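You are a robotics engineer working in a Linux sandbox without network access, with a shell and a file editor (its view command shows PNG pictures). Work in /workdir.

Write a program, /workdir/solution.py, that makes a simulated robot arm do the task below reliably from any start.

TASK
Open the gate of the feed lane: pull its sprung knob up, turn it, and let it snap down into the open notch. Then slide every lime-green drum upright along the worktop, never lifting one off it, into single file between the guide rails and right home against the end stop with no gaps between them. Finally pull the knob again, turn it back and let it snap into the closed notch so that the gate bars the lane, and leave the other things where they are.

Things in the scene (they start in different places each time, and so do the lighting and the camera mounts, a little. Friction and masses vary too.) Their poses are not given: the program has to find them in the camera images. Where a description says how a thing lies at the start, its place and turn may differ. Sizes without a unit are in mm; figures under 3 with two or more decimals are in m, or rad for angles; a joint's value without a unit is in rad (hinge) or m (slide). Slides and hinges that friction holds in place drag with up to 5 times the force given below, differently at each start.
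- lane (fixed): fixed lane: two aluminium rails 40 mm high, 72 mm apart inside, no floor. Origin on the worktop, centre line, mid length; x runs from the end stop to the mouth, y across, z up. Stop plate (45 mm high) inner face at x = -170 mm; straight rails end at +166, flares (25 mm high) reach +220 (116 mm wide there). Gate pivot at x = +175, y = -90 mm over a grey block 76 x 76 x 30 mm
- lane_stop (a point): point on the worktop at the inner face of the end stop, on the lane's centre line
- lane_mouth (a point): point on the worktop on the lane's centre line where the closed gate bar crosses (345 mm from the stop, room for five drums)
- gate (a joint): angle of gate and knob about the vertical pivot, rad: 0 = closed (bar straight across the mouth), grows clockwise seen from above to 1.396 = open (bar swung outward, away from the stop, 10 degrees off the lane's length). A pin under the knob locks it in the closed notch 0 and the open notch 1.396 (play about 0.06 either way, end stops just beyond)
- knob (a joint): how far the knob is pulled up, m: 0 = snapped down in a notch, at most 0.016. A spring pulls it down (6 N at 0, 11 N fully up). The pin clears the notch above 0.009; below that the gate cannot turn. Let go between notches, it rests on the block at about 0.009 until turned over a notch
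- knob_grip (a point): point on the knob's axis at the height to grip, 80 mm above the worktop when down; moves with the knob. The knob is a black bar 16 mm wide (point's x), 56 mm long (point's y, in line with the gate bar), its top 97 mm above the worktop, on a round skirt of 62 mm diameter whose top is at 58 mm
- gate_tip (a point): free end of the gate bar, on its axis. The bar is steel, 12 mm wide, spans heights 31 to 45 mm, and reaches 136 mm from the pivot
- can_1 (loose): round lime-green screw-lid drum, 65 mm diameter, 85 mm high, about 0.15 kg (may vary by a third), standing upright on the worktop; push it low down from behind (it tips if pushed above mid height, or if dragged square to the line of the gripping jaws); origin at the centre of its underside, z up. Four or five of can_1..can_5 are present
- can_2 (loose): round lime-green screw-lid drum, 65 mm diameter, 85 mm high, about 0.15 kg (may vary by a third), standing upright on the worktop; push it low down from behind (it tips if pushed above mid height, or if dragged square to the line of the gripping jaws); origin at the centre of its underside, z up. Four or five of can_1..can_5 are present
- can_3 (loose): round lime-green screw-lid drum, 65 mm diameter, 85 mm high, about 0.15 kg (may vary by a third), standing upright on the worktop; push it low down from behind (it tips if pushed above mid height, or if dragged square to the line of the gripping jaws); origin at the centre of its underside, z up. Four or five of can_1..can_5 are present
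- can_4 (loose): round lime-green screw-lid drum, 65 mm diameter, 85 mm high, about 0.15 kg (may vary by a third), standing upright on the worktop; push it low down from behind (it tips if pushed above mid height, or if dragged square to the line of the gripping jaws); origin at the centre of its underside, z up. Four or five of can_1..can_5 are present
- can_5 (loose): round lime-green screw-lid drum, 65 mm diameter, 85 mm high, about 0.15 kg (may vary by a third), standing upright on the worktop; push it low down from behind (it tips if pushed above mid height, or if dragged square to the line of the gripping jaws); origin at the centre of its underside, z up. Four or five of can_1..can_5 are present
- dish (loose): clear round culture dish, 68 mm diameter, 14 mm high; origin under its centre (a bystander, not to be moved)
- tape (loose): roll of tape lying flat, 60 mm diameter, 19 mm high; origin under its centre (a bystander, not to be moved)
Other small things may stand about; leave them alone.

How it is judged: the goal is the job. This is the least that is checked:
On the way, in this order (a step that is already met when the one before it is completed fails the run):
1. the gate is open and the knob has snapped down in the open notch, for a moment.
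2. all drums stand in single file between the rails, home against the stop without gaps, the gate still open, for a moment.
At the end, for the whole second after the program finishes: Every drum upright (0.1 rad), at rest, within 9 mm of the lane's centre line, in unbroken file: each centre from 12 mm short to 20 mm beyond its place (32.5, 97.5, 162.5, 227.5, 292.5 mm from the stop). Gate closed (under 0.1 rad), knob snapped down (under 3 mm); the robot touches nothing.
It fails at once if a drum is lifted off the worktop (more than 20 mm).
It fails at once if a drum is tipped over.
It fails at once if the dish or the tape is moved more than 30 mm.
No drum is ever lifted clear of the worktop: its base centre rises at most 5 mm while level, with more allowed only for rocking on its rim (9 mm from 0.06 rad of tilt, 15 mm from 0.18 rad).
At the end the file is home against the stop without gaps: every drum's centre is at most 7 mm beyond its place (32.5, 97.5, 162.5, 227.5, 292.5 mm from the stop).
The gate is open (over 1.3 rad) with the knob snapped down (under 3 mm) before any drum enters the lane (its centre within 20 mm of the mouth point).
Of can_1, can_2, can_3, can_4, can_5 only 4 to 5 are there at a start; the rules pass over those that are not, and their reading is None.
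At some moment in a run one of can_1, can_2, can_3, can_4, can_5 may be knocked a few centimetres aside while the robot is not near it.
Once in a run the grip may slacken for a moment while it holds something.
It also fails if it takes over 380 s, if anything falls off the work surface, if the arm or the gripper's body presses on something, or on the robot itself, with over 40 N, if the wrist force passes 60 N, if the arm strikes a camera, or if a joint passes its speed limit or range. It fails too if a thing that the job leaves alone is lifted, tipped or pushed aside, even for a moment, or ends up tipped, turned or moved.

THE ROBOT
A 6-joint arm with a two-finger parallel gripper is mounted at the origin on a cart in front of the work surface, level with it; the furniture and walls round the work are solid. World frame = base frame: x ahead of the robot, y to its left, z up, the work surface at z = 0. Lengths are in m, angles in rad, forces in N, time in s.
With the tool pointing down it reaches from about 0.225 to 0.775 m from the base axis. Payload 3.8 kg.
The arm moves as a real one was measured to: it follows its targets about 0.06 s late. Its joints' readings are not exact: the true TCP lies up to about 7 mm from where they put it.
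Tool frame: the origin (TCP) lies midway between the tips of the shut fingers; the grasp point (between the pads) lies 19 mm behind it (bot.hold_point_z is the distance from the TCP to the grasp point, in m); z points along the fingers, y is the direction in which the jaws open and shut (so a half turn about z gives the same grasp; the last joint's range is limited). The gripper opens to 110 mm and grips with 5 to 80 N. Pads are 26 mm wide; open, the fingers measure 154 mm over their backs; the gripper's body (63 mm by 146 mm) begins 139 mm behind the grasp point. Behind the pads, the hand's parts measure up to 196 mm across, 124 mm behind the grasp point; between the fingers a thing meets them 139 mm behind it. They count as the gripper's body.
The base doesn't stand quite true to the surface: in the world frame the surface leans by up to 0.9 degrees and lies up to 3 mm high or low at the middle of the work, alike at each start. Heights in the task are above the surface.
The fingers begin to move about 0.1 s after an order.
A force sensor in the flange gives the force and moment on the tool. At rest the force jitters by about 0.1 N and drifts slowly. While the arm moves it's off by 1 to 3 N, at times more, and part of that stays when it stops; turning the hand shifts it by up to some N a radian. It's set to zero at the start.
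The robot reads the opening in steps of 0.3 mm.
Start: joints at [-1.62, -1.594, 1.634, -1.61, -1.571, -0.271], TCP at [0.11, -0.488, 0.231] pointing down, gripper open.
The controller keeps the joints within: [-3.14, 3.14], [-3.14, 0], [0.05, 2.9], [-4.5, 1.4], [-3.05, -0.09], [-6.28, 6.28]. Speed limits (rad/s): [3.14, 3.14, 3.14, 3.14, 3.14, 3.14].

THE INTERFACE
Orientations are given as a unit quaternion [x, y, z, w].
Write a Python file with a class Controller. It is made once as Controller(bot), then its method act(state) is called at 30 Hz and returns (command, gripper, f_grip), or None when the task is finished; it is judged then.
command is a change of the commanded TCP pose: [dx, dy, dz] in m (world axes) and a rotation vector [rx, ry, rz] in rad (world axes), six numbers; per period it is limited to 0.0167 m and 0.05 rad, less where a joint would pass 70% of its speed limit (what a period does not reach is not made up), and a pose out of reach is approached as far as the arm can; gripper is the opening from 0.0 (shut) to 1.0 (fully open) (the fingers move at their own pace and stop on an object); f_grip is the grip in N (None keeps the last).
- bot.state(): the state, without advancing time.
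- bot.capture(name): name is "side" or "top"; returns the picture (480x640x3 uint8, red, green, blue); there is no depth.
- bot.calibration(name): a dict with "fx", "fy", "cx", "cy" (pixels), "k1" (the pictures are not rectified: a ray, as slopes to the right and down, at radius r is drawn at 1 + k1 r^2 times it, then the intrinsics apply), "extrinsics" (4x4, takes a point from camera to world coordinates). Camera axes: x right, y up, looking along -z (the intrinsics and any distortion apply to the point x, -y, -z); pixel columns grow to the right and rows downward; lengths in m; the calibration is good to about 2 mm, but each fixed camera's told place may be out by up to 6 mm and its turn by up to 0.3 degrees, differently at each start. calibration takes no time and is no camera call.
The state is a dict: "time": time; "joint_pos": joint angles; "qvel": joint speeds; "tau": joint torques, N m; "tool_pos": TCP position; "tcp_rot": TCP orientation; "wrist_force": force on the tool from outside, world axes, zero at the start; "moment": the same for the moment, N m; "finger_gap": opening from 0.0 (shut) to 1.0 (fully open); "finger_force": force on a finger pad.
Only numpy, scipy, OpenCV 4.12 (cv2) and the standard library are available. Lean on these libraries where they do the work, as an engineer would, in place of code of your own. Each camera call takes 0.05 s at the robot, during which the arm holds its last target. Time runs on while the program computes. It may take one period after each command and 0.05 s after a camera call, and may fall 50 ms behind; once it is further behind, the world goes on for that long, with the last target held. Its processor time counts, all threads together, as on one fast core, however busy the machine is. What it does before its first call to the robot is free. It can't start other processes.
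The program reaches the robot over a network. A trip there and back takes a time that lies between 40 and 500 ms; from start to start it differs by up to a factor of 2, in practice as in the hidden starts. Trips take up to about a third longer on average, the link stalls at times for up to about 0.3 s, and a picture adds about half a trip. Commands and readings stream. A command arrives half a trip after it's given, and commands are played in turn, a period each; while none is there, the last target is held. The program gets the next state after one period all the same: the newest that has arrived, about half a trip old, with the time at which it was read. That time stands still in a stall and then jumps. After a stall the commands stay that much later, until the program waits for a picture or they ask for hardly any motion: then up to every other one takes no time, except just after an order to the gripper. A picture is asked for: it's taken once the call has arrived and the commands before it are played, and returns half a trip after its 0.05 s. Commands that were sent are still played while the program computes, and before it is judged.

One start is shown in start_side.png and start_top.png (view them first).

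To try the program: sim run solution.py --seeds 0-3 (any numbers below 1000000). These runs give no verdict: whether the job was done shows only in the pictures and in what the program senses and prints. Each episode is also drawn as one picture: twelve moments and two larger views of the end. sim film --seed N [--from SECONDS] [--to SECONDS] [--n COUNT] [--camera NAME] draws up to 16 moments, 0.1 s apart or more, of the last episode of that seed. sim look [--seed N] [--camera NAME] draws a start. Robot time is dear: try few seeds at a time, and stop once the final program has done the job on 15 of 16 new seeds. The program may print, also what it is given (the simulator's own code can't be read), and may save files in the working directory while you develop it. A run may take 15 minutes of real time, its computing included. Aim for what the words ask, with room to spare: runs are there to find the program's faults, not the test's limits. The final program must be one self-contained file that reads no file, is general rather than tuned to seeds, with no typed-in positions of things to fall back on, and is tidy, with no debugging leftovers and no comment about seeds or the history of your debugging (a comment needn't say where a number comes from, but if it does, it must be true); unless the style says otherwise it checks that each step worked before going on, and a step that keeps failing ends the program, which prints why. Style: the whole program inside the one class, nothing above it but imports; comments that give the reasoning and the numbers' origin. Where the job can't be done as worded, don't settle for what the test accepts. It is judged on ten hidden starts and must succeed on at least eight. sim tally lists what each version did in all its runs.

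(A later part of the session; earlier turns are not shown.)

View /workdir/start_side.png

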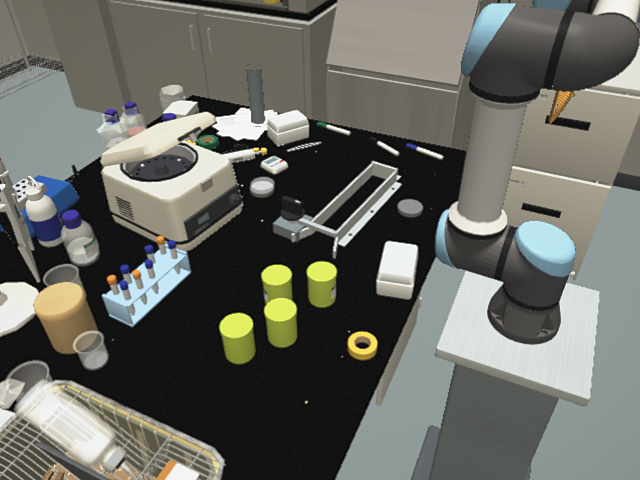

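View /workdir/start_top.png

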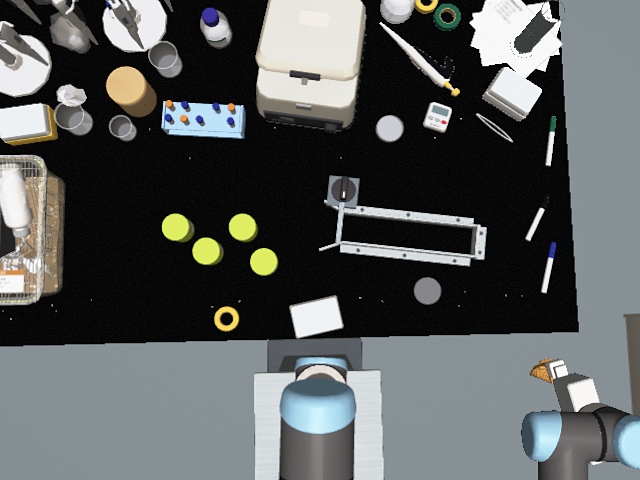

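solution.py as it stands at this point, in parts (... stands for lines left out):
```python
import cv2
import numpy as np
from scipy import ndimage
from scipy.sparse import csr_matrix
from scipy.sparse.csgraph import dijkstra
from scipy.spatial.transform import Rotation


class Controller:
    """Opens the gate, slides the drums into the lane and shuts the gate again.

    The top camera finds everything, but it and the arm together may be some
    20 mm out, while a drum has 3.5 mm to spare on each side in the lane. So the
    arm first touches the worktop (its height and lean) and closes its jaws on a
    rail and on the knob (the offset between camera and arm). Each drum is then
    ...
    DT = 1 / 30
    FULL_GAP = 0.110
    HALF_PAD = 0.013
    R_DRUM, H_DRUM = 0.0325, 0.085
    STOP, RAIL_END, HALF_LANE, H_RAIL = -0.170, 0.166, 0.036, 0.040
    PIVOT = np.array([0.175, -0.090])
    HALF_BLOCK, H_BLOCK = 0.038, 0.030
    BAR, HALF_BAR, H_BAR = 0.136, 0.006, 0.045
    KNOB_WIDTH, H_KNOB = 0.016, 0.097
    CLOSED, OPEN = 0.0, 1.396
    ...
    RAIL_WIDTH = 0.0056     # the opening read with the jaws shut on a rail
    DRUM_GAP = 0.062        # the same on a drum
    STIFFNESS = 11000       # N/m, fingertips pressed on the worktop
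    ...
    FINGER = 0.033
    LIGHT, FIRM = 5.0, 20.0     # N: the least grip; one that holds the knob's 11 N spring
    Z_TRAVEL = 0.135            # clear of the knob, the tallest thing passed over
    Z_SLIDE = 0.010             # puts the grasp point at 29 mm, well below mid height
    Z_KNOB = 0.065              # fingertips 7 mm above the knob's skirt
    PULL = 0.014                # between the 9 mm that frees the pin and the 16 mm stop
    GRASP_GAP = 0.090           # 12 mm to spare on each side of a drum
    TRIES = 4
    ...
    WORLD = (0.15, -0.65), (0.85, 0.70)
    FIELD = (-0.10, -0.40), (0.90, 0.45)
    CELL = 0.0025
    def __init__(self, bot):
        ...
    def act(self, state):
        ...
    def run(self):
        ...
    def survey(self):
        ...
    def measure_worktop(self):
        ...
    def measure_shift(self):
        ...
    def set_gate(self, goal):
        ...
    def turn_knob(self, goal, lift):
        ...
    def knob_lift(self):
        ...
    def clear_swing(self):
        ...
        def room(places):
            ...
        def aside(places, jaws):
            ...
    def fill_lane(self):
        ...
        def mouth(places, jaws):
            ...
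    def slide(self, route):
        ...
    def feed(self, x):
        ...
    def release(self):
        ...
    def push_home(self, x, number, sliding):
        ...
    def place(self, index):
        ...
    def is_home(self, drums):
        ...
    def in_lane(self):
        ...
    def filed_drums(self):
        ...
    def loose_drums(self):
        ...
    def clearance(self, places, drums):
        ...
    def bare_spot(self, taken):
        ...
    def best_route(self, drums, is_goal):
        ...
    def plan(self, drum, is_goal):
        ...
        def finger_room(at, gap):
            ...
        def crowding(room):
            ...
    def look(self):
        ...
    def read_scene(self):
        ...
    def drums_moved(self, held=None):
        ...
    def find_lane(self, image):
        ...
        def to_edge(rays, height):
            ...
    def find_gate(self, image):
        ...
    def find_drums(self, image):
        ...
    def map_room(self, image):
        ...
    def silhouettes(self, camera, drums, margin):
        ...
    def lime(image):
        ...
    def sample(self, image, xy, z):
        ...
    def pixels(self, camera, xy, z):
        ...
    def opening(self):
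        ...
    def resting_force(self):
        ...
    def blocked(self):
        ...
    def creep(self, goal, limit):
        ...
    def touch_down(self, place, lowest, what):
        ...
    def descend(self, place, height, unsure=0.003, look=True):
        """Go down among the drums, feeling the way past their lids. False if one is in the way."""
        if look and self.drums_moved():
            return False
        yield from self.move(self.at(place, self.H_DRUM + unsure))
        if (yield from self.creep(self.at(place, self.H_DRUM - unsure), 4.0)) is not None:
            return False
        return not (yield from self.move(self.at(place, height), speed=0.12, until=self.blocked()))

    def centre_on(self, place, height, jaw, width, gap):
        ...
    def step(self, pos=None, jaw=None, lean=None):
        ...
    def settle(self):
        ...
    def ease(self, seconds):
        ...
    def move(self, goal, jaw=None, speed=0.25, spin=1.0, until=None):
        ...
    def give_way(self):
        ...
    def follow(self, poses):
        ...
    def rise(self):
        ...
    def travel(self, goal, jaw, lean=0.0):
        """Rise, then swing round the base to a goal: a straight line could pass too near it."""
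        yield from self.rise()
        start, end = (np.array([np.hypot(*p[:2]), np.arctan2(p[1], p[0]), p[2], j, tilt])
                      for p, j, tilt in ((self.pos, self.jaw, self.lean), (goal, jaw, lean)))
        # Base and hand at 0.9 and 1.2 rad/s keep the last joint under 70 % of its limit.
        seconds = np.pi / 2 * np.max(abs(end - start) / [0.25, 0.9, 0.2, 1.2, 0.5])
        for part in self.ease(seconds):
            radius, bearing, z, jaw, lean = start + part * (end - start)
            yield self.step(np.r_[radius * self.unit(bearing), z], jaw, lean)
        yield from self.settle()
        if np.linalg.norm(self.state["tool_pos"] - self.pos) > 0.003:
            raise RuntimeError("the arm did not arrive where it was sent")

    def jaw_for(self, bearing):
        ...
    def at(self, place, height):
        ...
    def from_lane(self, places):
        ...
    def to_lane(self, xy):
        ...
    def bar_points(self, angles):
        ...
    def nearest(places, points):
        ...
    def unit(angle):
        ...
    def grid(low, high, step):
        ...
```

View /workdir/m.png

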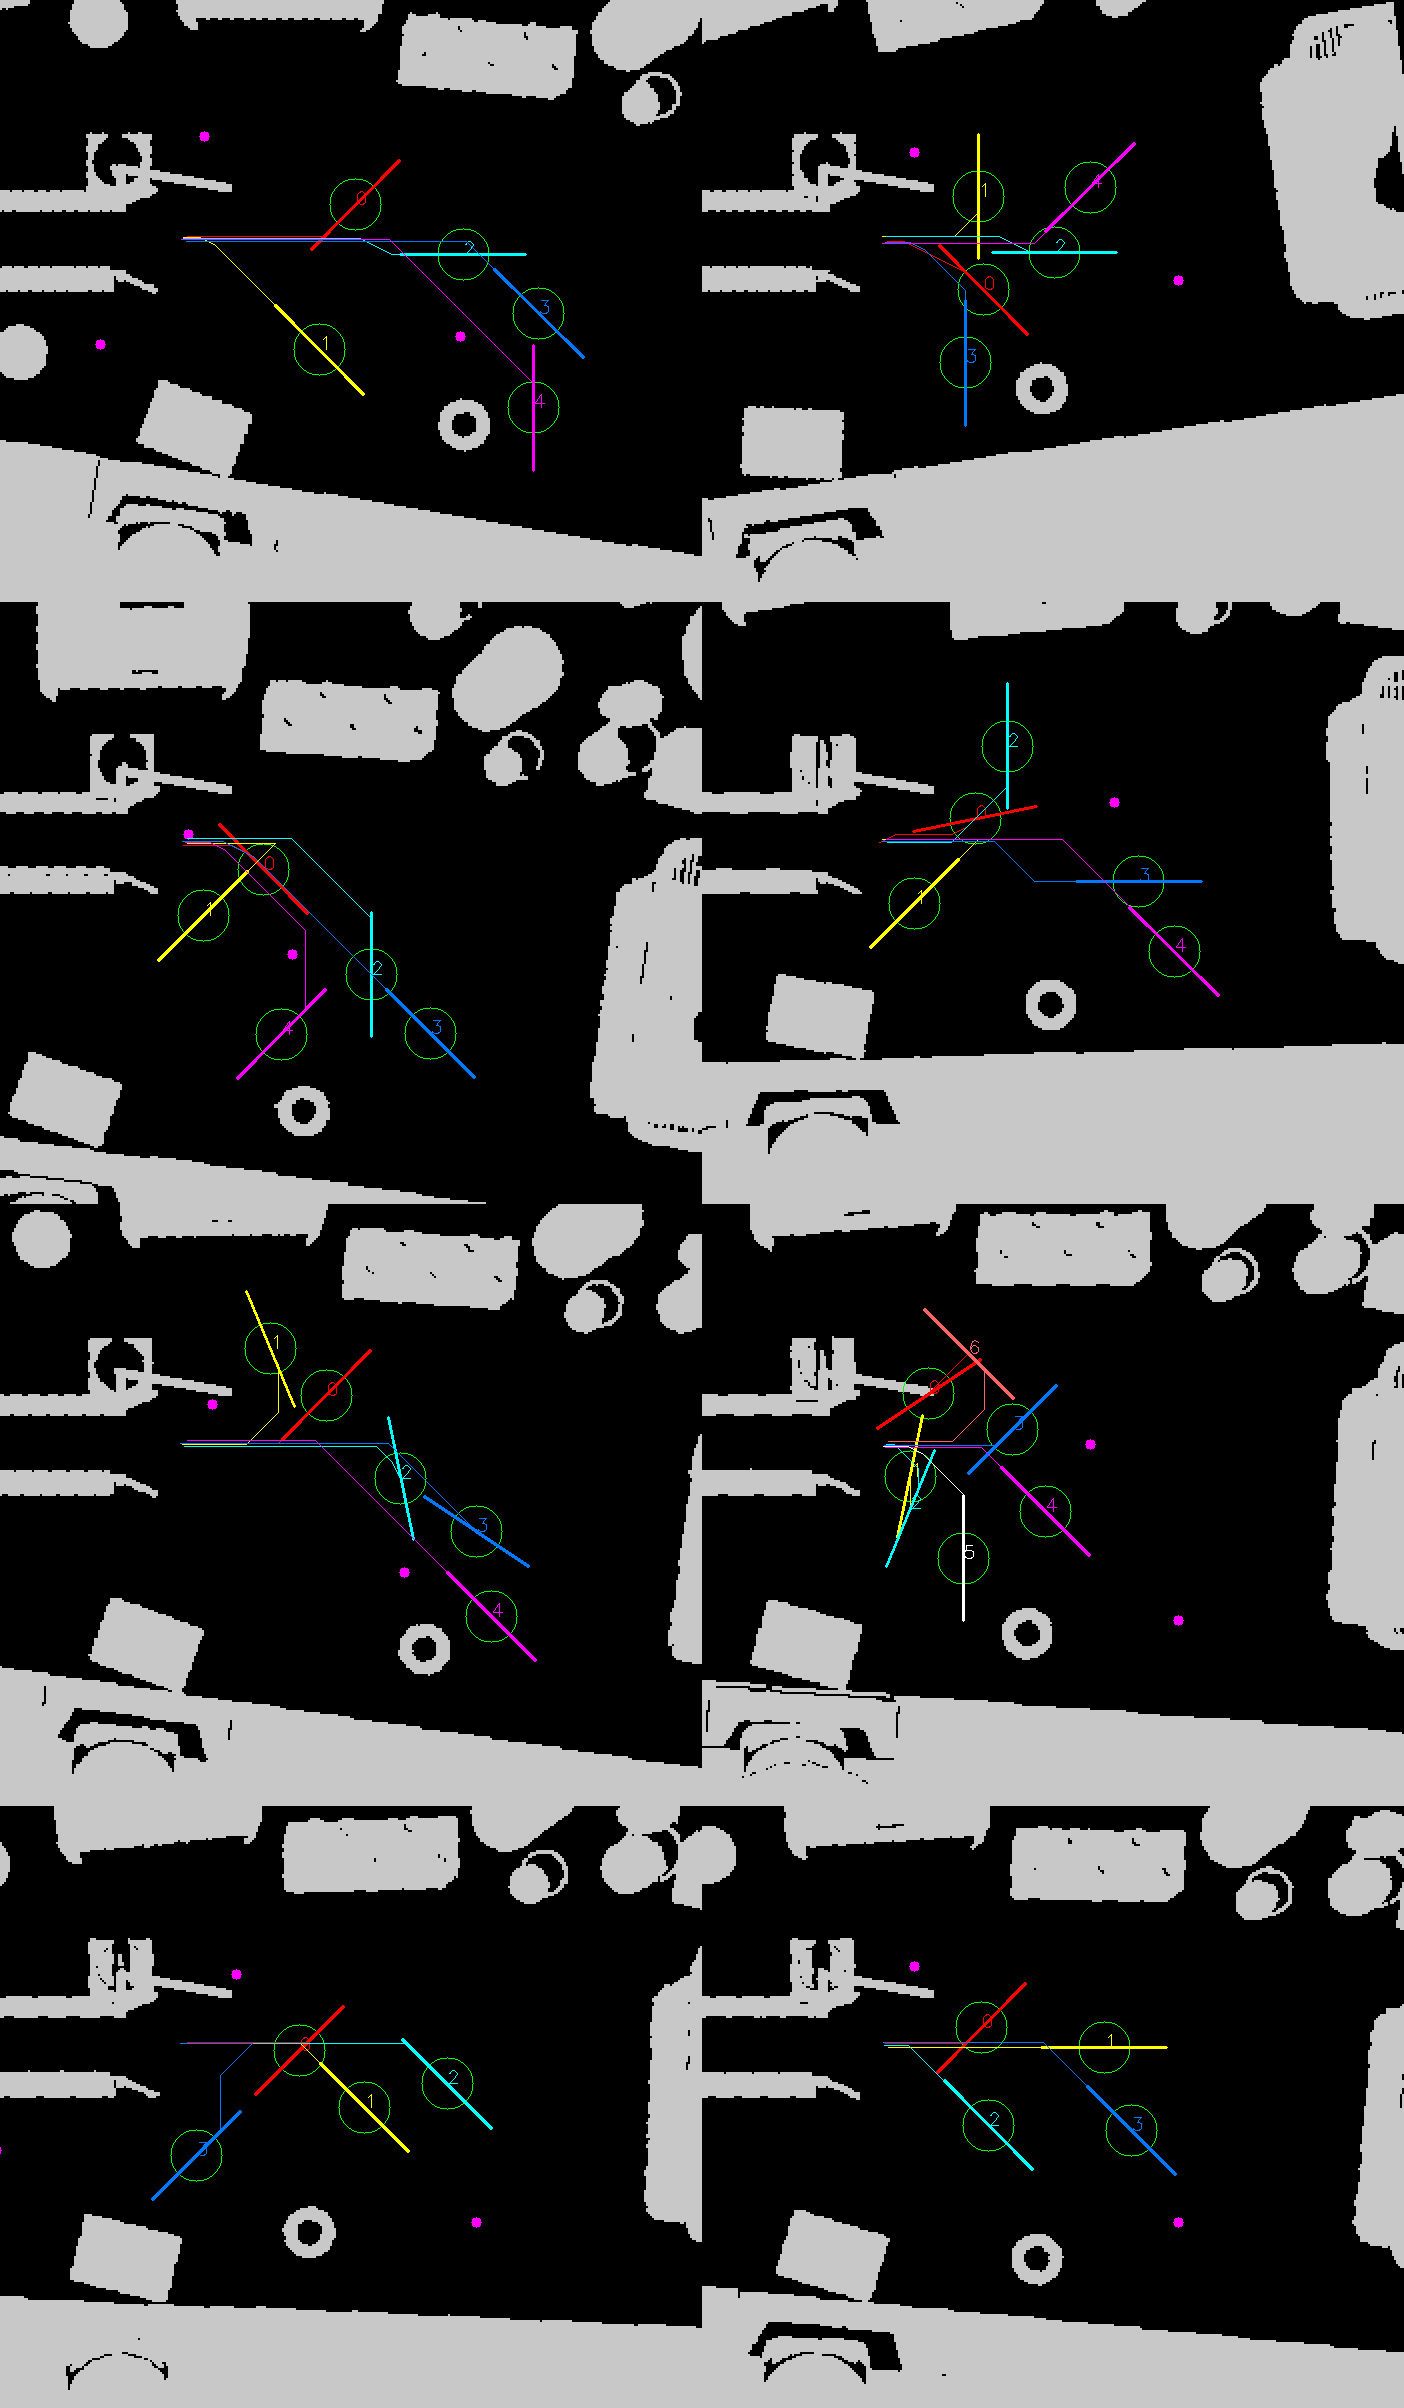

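```bash
cd /workdir; cat > dev.txt <<'E'


import pickle, inspect
np.set_printoptions(precision=1, suppress=True, linewidth=200)
class Controller(Core):
    def __init__(s,bot):
        s.L=[]; s.tag=''; s.pics=[]
        super().__init__(bot)
    def p(s,*a): print('%5.1f'%s.state['time'],*a)
    def act(s,st):
        s.L.append((s.tag,np.r_[st['time'],s.pos,st['tool_pos'],st['wrist_force'],st['finger_gap']*.11,st['finger_force'],s.jaw]))
        r=super().act(st)
        if r is None:
            pickle.dump((s.L,s.pics,s.cal),open('/workdir/data/log_%.3f_%.3f.pkl'%tuple(s.lane_xy),'wb'))
            s.p('lane %.3f_%.3f'%tuple(s.lane_xy),'lag %.2f'%s.lag,'shift',s.shift*1e3,'plane',s.plane*1e3)
        return r
    def find_drums(s,im):
        s.pics.append(im); return super().find_drums(im)
    def read_scene(s):
        old=getattr(s,'drums',None); super().read_scene(); f=s.filed_drums(); lo=s.loose_drums()
        mv='' if old is None else ' '.join('MOVED %s by %.0f'%(d*1e3,s.nearest(d,old)*1e3) for d in lo if s.nearest(d,old)>.003)
        s.p('look gate %.2f'%s.gate,'file',(f[:,0]-s.place(np.arange(len(f))))*1e3,'y',f[:,1]*1e3,'loose',len(lo),mv)
    def drums_moved(s,held=None):
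        r=super().drums_moved(held)
        if r: s.p('!! drums moved',held)
        return r
    def give_way(s):
        s.p('!! give way',s.tag,s.state['wrist_force'],s.opening()); return (yield from super().give_way())
    def knob_lift(s):
        r=yield from super().knob_lift(); s.p('lift %.1f'%(r*1e3)); return r
    def centre_on(s,*a):
        r=yield from super().centre_on(*a); s.p('centre',r*1e3); return r
    def creep(s,g,l):
        r=yield from super().creep(g,l)
        if s.tag=='push' and abs(g[2]-s.pos[2])<.001 and s.pos[2]<.03 or (r and s.tag=='slide'): s.p('  creep',s.tag,r and round(r,1),'vs nominal %.1f'%(np.linalg.norm(g-s.pos)*1e3-12))
        return r
    def turn_knob(s,*a):
        s.tag='knob'; n=len(s.L); r=yield from super().turn_knob(*a); s.tag=''
        A=np.array([x[1] for x in s.L[n:]]); k=A[:,11]>15; i=np.where(k)[0]
        if len(i): s.p('  knob ff min %.1f gap max %.1f'%(A[i[3]:i[-1]-3,11].min(),A[k,10].max()*1e3))
        return r
    def push_home(s,*a,**k):
        s.tag='push'; yield from super().push_home(*a,**k); s.tag=''
    def feed(s,x):
        s.tag='feed'; n=len(s.L); r=yield from super().feed(x); s.tag=''; A=np.array([x[1] for x in s.L[n:]])
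        s.p('  feed dF',np.ptp(A[12:,7:10],axis=0)); return r
    def follow(s,P):
        s.tag='follow'; r=yield from super().follow(P); s.tag='slide'; return r
    def slide(s,route):
        s.tag='slide'; n=len(s.L); r=yield from super().slide(route); s.tag=''
        i=[k for k in range(n,len(s.L)) if s.L[k][0]=='follow']
        if i:
            A=np.array([s.L[k][1] for k in i]); z=np.mean([s.L[k][1][9] for k in range(i[0]-4,i[0])]); fz=ndimage.uniform_filter1d(A[12:,9]-z,15)
            s.p('  slide',r,route[0,:2]*1e3,'Fz',np.percentile(fz,[0,20,50,100]),'gap',np.array([A[:,10].min(),A[:,10].max()])*1e3,'ffmin %.1f'%A[:,11].min())
        else: s.p('  slide',r)
        return r
E
cat > mk.sh <<'E'
sed 's/^class Controller:/class Core:/' solution.py | cat - dev.txt > dev.py
E
sh mk.sh; rm -f data/log*; time sim run dev.py --seeds 5-6
```

```text
seed 5: ran (32.45 s, 0.23 s of it while the program computed)
  peaks (forces smoothed over 0.04 s; joint_speed as a share of its limit): {'wrist_N': 16.53, 'joint_speed': 0.3}
  printed:
      0.0 look gate -0.00 file [] y [] loose 5 
    Stopped: the arm did not arrive where it was sent.
     31.0 lane 0.526_-0.173 lag 0.20 shift [0. 0.] plane [0. 0. 0.]
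seed 6: ran (34.98 s, 0.26 s of it while the program computed)
  peaks (forces smoothed over 0.04 s; joint_speed as a share of its limit): {'wrist_N': 15.55, 'joint_speed': 0.3}
  printed:
      0.0 look gate -0.00 file [] y [] loose 4 
    Stopped: the arm did not arrive where it was sent.
     33.5 lane 0.544_-0.194 lag 0.21 shift [0. 0.] plane [0. 0. 0.]
seed 5 drawn, picture: /workdir/pics/film_16_5.png
seed 6 drawn, picture: /workdir/pics/film_16_6.png
2 run

real	0m30.791s
user	0m0.037s
sys	0m0.005s
```

```bash
cd /workdir; python3 -c "
import pickle,numpy as np
np.set_printoptions(precision=1,suppress=True,linewidth=200)
L=pickle.load(open('data/log_0.526_-0.173.pkl','rb'))[0]
for t,r in L[::12]: print('%.1f'%r[0],r[1:4]*1e3,(r[4:7]-r[1:4])*1e3,r[7:10],r[12].round(2))
"
```

```text
0.0 [ 110.  -487.8  231.1] [0. 0. 0.] [0. 0. 0.] 0.22
1.3 [ 166.8 -461.4  218.6] [-41.3 -20.1   9.1] [-1.   0.7  0.7] 0.22
1.7 [ 285.5 -369.9  187.5] [-62.4 -55.6  17.4] [-0.  -1.4  1.1] 0.22
2.1 [ 369.9 -242.4  154.1] [-35.2 -65.2  16.3] [ 1.7 -1.1  0.1] 0.22
2.5 [ 395.1 -166.   135.8] [ -7.5 -28.2   6.7] [ 0.4 -0.5  0. ] 0.22
2.9 [ 395.9 -162.5  135. ] [ 0.   0.1 -0. ] [ 0.4 -0.5  0.1] 0.22
3.8 [ 395.9 -162.5   97. ] [ 0.1 -0.  33.6] [ 0.2 -1.  -2.4] 0.22
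4.2 [ 395.9 -162.5   97. ] [-0.1  0.  -0.1] [ 0.2 -0.7  0.4] 0.22
4.6 [ 395.9 -162.5   95.2] [ 0.  -0.   0.9] [ 1.  -0.9  0.2] 0.22
5.0 [ 395.9 -162.5   93.2] [ 0. -0.  1.] [ 0.6 -0.1  0.7] 0.22
5.4 [ 395.9 -162.5   91. ] [-0.   0.   1.1] [ 1.  -0.4  0.4] 0.22
5.8 [ 395.9 -162.5   88.9] [-0.  0.  1.] [ 0.8 -1.3  0.5] 0.22
6.2 [ 395.9 -162.5   87. ] [ 0. -0.  1.] [ 0.5 -0.7  0.3] 0.22
6.6 [ 395.9 -162.5   84.9] [-0.   0.   1.1] [ 1.  -0.2  0.3] 0.22
7.0 [ 395.9 -162.5   82.9] [0.  0.  1.1] [ 0.9 -0.5 -0. ] 0.22
7.4 [ 395.9 -162.5   80.9] [-0.   0.   1.1] [ 0.2 -1.   0.1] 0.22
7.8 [ 395.9 -162.5   78.9] [-0.  0.  1.] [ 0.  -0.5 -0.3] 0.22
8.2 [ 395.9 -162.5   76.9] [0. 0. 1.] [ 0.2 -0.2  0.1] 0.22
8.6 [ 395.9 -162.5   74.9] [-0.  0.  1.] [0.8 0.1 0.3] 0.22
9.0 [ 395.9 -162.5   73. ] [0.  0.  0.9] [ 0.3 -0.6  0.4] 0.22
9.4 [ 395.9 -162.5   73. ] [-0.  0. -0.] [ 0.8 -0.1  1. ] 0.22
9.8 [ 395.9 -162.5   45.5] [ 0.1 -0.1 21.2] [-0.1 -0.3  2.1] 0.22
10.2 [ 395.9 -162.5   18. ] [-0.1  0.1  7.3] [ 1.3 -0.5 -0.4] 0.22
10.6 [ 395.9 -162.5   18. ] [-0.  0. -0.] [ 0.6 -0.1  0.3] 0.22
11.0 [ 395.9 -162.5   15.6] [-0.   0.   1.2] [ 0.3 -0.2  0.6] 0.22
11.4 [ 395.9 -162.5   13.7] [0.  0.  0.9] [ 0.4 -0.4  0.3] 0.22
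11.8 [ 395.9 -162.5   11.8] [0. 0. 1.] [ 0.  -0.1  0.5] 0.22
12.2 [ 395.9 -162.5    9.7] [-0.  0.  1.] [ 0.7 -0.   0.5] 0.22
12.6 [ 395.9 -162.5    7.7] [-0.  0.  1.] [ 0.2 -0.7  0.5] 0.22
13.0 [ 395.9 -162.5    5.7] [-0.  0.  1.] [ 0.2 -0.6  0.5] 0.22
13.4 [ 395.9 -162.5    3.7] [-0.  0.  1.] [ 0.4 -1.   0.1] 0.22
13.8 [ 395.9 -162.5    1.7] [-0.  0.  1.] [ 0.7 -0.6 -0.1] 0.22
14.2 [ 395.9 -162.5   -0.3] [-0.  0.  1.] [ 0.9 -0.3  0.6] 0.22
14.6 [ 395.9 -162.5   -1.4] [ 0.2 -0.2  0.6] [-3.4  2.8 14.7] 0.22
15.0 [ 395.9 -162.5    6.4] [ 0.2 -0.2 -7.3] [-4.4  3.1 15.5] 0.22
15.4 [ 395.9 -162.5   91. ] [  0.7  -0.5 -56.1] [ 1.3 -0.2  2.3] 0.22
15.8 [ 396.6 -161.6  135. ] [ -0.5  -1.1 -24.2] [ 1.6 -1.5  0.8] 0.22
16.2 [ 428.1 -114.5  135. ] [-27.9 -42.4  -0. ] [-0.1 -0.6 -1.2] 0.22
16.6 [476.1   8.2 135. ] [ -36.1 -100.7    0. ] [-1.1 -1.6  0.2] 0.22
17.0 [483.1 186.  135. ] [   0.3 -139.2    0. ] [1.6 0.3 2.5] 0.22
17.4 [429.3 352.6 135. ] [  45.8 -123.7   -0. ] [1.5 0.1 1.3] 0.22
17.8 [366.9 447.7 135. ] [ 45.7 -65.2  -0. ] [-0.2  0.2 -1.9] 0.22
18.2 [354.3 462.6 135. ] [ 4.6 -5.4 -0. ] [-0.6  0.   0.2] 0.22
19.2 [354.3 462.6 123.3] [-0.   0.  11.7] [ 0.5 -0.2  0.2] 0.22
19.6 [354.3 462.6  97. ] [-0.4 -0.3 -0.5] [ 1.  -0.5  0.2] 0.22
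20.0 [354.3 462.6  95.8] [0.  0.  1.2] [ 1.1 -0.4  1.1] 0.22
20.4 [354.3 462.6  93.6] [-0. -0.  1.] [ 0.3 -0.3  0.3] 0.22
20.8 [354.3 462.6  91.8] [-0.  0.  1.] [ 0.8 -0.8  0.5] 0.22
21.2 [354.3 462.6  89.7] [-0.   0.   1.1] [ 1.2 -1.1  1. ] 0.22
21.6 [354.3 462.6  87.7] [-0.  0.  1.] [ 1.1 -0.4  1. ] 0.22
22.0 [354.3 462.6  85.8] [-0.  0.  1.] [ 1.  -0.5  0.5] 0.22
22.4 [354.3 462.6  83.7] [-0.   0.   1.1] [1.  0.  0.8] 0.22
22.8 [354.3 462.6  81.7] [-0.  0.  1.] [0.7 0.3 0.6] 0.22
23.2 [354.3 462.6  79.7] [-0.  0.  1.] [ 0.3 -0.5  0.1] 0.22
23.6 [354.3 462.6  77.7] [-0.  0.  1.] [ 0.1 -0.2  0.5] 0.22
24.0 [354.3 462.6  75.7] [-0.  0.  1.] [-0.  -1.   0.4] 0.22
24.4 [354.3 462.6  73.7] [-0.   0.   1.1] [-0.2 -0.9  0.1] 0.22
24.8 [354.3 462.6  73. ] [-0.  0. -0.] [-0.1 -0.6  0.1] 0.22
25.2 [354.3 462.6  63.5] [0.  0.  9.4] [ 0.2 -0.9  0. ] 0.22
25.6 [354.3 462.6  22.4] [ 0.  0. 20.] [1.3 0.6 0.4] 0.22
26.0 [354.3 462.6  18. ] [-0.1 -0.1 -0.2] [ 0.5 -0.4  0.4] 0.22
26.4 [354.3 462.6  16.7] [0. 0. 1.] [0.9 0.3 0.4] 0.22
26.8 [354.3 462.6  14.5] [-0.  -0.   1.1] [0.7 0.2 0.3] 0.22
27.2 [354.3 462.6  12.6] [-0.  0.  1.] [0.8 0.  0.3] 0.22
27.6 [354.3 462.6  10.5] [-0.   0.   1.1] [ 0.6 -0.1  0.7] 0.22
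28.0 [354.3 462.6   8.5] [-0.  0.  1.] [ 0.6 -0.3  0.6] 0.22
28.4 [354.3 462.6   7.8] [0.2 0.2 0.6] [-2.7 -3.3 11.3] 0.22
28.8 [354.3 462.6  26.4] [  0.1   0.1 -17.9] [-2.9 -3.   9.1] 0.22
29.2 [354.3 462.6 116.4] [ -0.   -0.  -46.7] [-1.5 -1.5 -0.1] 0.22
29.6 [399.8 444.8 135. ] [-44.9  17.9   0.2] [-0.9 -0.   1.1] 0.22
30.0 [560.4 340.1 135. ] [-76.4  58.4  -0. ] [ 3.   0.7 -0.8] 0.22
30.4 [565.1 335.8 135. ] [-10.8   6.4  -0.1] [0.2 1.2 0.1] 0.22
30.8 [565.1 335.8 135. ] [-11.    6.7  -0. ] [0.8 0.5 0.3] 0.22
```

```bash
cd /workdir; python3 - <<'E'
t=open('solution.py').read()
t=t.replace("""        # Base and hand at 0.9 and 1.2 rad/s keep the last joint under 70 % of its limit.
        seconds = np.pi / 2 * np.max(abs(end - start) / [0.25, 0.9, 0.2, 1.2, 0.5])
        for part in self.ease(seconds):""","""        # These rates keep the TCP under the 0.5 m/s that commands are cut to, and the
        # last joint, which sums the base's and the hand's turn, under 70 % of its limit.
        rates = [0.2, min(0.9, 0.42 / max(start[0], end[0])), 0.15, 1.2, 0.5]
        for part in self.ease(np.pi / 2 * np.max(abs(end - start) / rates) + 0.2):""")
t=t.replace("""        yield from self.move(self.at(place, self.H_DRUM + unsure))
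        if (yield from self.creep(self.at(place, self.H_DRUM - unsure), 4.0)) is not None:
            return False
""","""        yield from self.move(self.at(place, self.H_DRUM + unsure))
        # Farther than this, not even a drum knocked by 70 mm could be under the fingers.
        if self.nearest(np.asarray(place), self.drums) < 0.17 or not look:
            if (yield from self.creep(self.at(place, self.H_DRUM - unsure), 4.0)) is not None:
                return False
""")
open('solution.py','w').write(t)
E
sh mk.sh; rm -f data/log*; time sim run dev.py --seeds 5-6
```

```text
seed 5: ran (307.17 s, 2.38 s of it while the program computed)
  peaks (forces smoothed over 0.04 s; joint_speed as a share of its limit): {'wrist_N': 15.1, 'joint_speed': 0.39}
  printed:
      0.0 look gate -0.00 file [] y [] loose 5 
     38.4 centre [ 4.5 -0.4]
     46.0 centre [-0.3 -4.1]
     50.8 look gate -0.00 file [] y [] loose 5 
     61.7   slide True [308.7 -62.6] Fz [1.2 1.8 2.6 3.7] gap [62. 62.] ffmin 5.0
     68.3 look gate -0.00 file [] y [] loose 5 MOVED [316.1 123.6] by 41 MOVED [ 356.6 -111.8] by 69
     79.8   slide True [285.2  40.6] Fz [1.1 1.2 1.5 3.5] gap [61.4 61.4] ffmin 5.0
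     85.6 look gate -0.00 file [] y [] loose 5 MOVED [333.5  28.7] by 50
     92.2 centre [0. 0.]
     98.5   knob ff min 19.9 gap max 14.9
    103.5 lift 0.1
    107.5 look gate 1.37 file [] y [] loose 5 
    119.1   slide True [333.5  28.7] Fz [1.6 2.8 3.4 4. ] gap [61.4 61.4] ffmin 5.0
    123.9   feed dF [3.2 3.5 3.9]
    137.3   creep push 6.2 vs nominal -7.9
    141.0 look gate 1.37 file [0.6] y [0.6] loose 4 
    155.1   slide True [413.  -18.4] Fz [0.2 1.  1.3 2.4] gap [61.7 61.7] ffmin 5.0
    159.2   feed dF [3.4 3.4 3.3]
    172.9   creep push 6.4 vs nominal -10.6
    176.7 look gate 1.37 file [ 4.4 -5.6] y [-0.  -2.7] loose 3 
    190.6   slide True [316.1 123.6] Fz [1.7 3.3 4.2 5.1] gap [62. 62.] ffmin 4.9
    194.0   feed dF [3.4 3.6 3.9]
    208.3   creep push None vs nominal -12.0
    212.3 look gate 1.37 file [ 4.4 -1.9 -6.8] y [-1.8 -4.3  0.7] loose 2 
    226.6   slide True [454.   84.2] Fz [0.8 3.1 4.  5.3] gap [61.4 61.7] ffmin 5.0
    229.2   feed dF [2.2 3.5 2.4]
    243.1   creep push None vs nominal -12.0
    247.3 look gate 1.37 file [ 4.5 -1.7 -4.2 -8.9] y [-1.9 -4.3  1.5  0. ] loose 1 
    263.4   slide True [ 356.6 -111.8] Fz [1.  1.2 2.  2.6] gap [61.7 61.7] ffmin 5.0
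    265.3   feed dF [2.9 2.6 2.4]
    279.4   creep push None vs nominal -12.0
    283.8 look gate 1.37 file [  4.5  -1.6  -4.3  -5.7 -10.8] y [-1.9 -4.3  1.6 -0.1 -2.6] loose 0 
    290.2 centre [0. 0.]
    296.5   knob ff min 20.0 gap max 14.9
    301.1 lift 0.1
    305.2 look gate 0.02 file [  4.5  -1.6  -4.3  -5.7 -10.8] y [-1.9 -4.3  1.6 -0.1 -2.6] loose 0 
    Done: 5 drums home, gate shut.
    305.2 lane 0.526_-0.173 lag 0.20 shift [ 4.2 -4.4] plane [-0.7 13.9  2.6]
seed 6: ran (240.02 s, 1.4 s of it while the program computed)
  peaks (forces smoothed over 0.04 s; joint_speed as a share of its limit): {'wrist_N': 17.06, 'joint_speed': 0.37}
  printed:
      0.0 look gate -0.00 file [] y [] loose 4 
     23.2 !! drums moved None
     27.9 look gate -0.00 file [] y [] loose 4 MOVED [331.9 125.1] by 62
     51.0 centre [ 3.7 -0.1]
     58.6 centre [-0.1 -3.4]
     63.5 look gate -0.00 file [] y [] loose 4 
     70.2 centre [0. 0.]
     76.6   knob ff min 19.9 gap max 14.9
     81.5 lift 0.1
     85.5 look gate 1.37 file [] y [] loose 4 
     97.6   slide True [399.2   5.7] Fz [0.4 0.6 1.  2.5] gap [62. 62.] ffmin 5.0
    102.7   feed dF [5.2 4.2 3.3]
    116.7   creep push 6.1 vs nominal -8.2
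    120.4 look gate 1.37 file [-0.3] y [-1.6] loose 3 
    135.4   slide True [480.3  77.3] Fz [1.1 3.8 4.2 6.3] gap [61.7 61.7] ffmin 5.0
    139.5   feed dF [3.2 4.8 3.9]
    154.0   creep push 6.3 vs nominal -11.2
    157.8 look gate 1.37 file [ 3.1 -4.6] y [-1.6  0.2] loose 2 
    172.0   slide True [331.9 125.1] Fz [1.6 4.2 4.6 5.3] gap [61.7 61.7] ffmin 4.9
    175.3   feed dF [2.6 3.  3.4]
    190.0   creep push None vs nominal -12.0
    194.1 look gate 1.37 file [ 3.2 -0.9 -7. ] y [-2.5 -0.4 -2.4] loose 1 
    212.2   slide True [583.9  47.5] Fz [0.3 2.4 2.9 5.7] gap [61.1 61.4] ffmin 5.0
    214.8   feed dF [3.8 2.9 2.7]
    229.6   creep push None vs nominal -12.0
    233.7 look gate 1.37 file [ 2.3 29.9 55.2] y [-1.9 -0.2  1.2] loose 0 
    234.8 look gate 1.37 file [ 2.3 30.  55.2] y [-1.9 -0.2  1.2] loose 0 
    235.8 look gate 1.37 file [ 2.3 30.  55.2] y [-2.  -0.2  1.2] loose 0 
    236.9 look gate 1.37 file [ 2.4 30.  55.2] y [-1.9 -0.2  1.2] loose 0 
    Stopped: 3 of 4 drums are seen standing.
    238.6 lane 0.544_-0.194 lag 0.21 shift [ 3.6 -3.5] plane [-0.3 14.1  2.4]
seed 5 drawn, picture: /workdir/pics/film_18_5.png
seed 6 drawn, picture: /workdir/pics/film_18_6.png
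2 run

real	5m40.497s
user	0m0.035s
sys	0m0.004s
```

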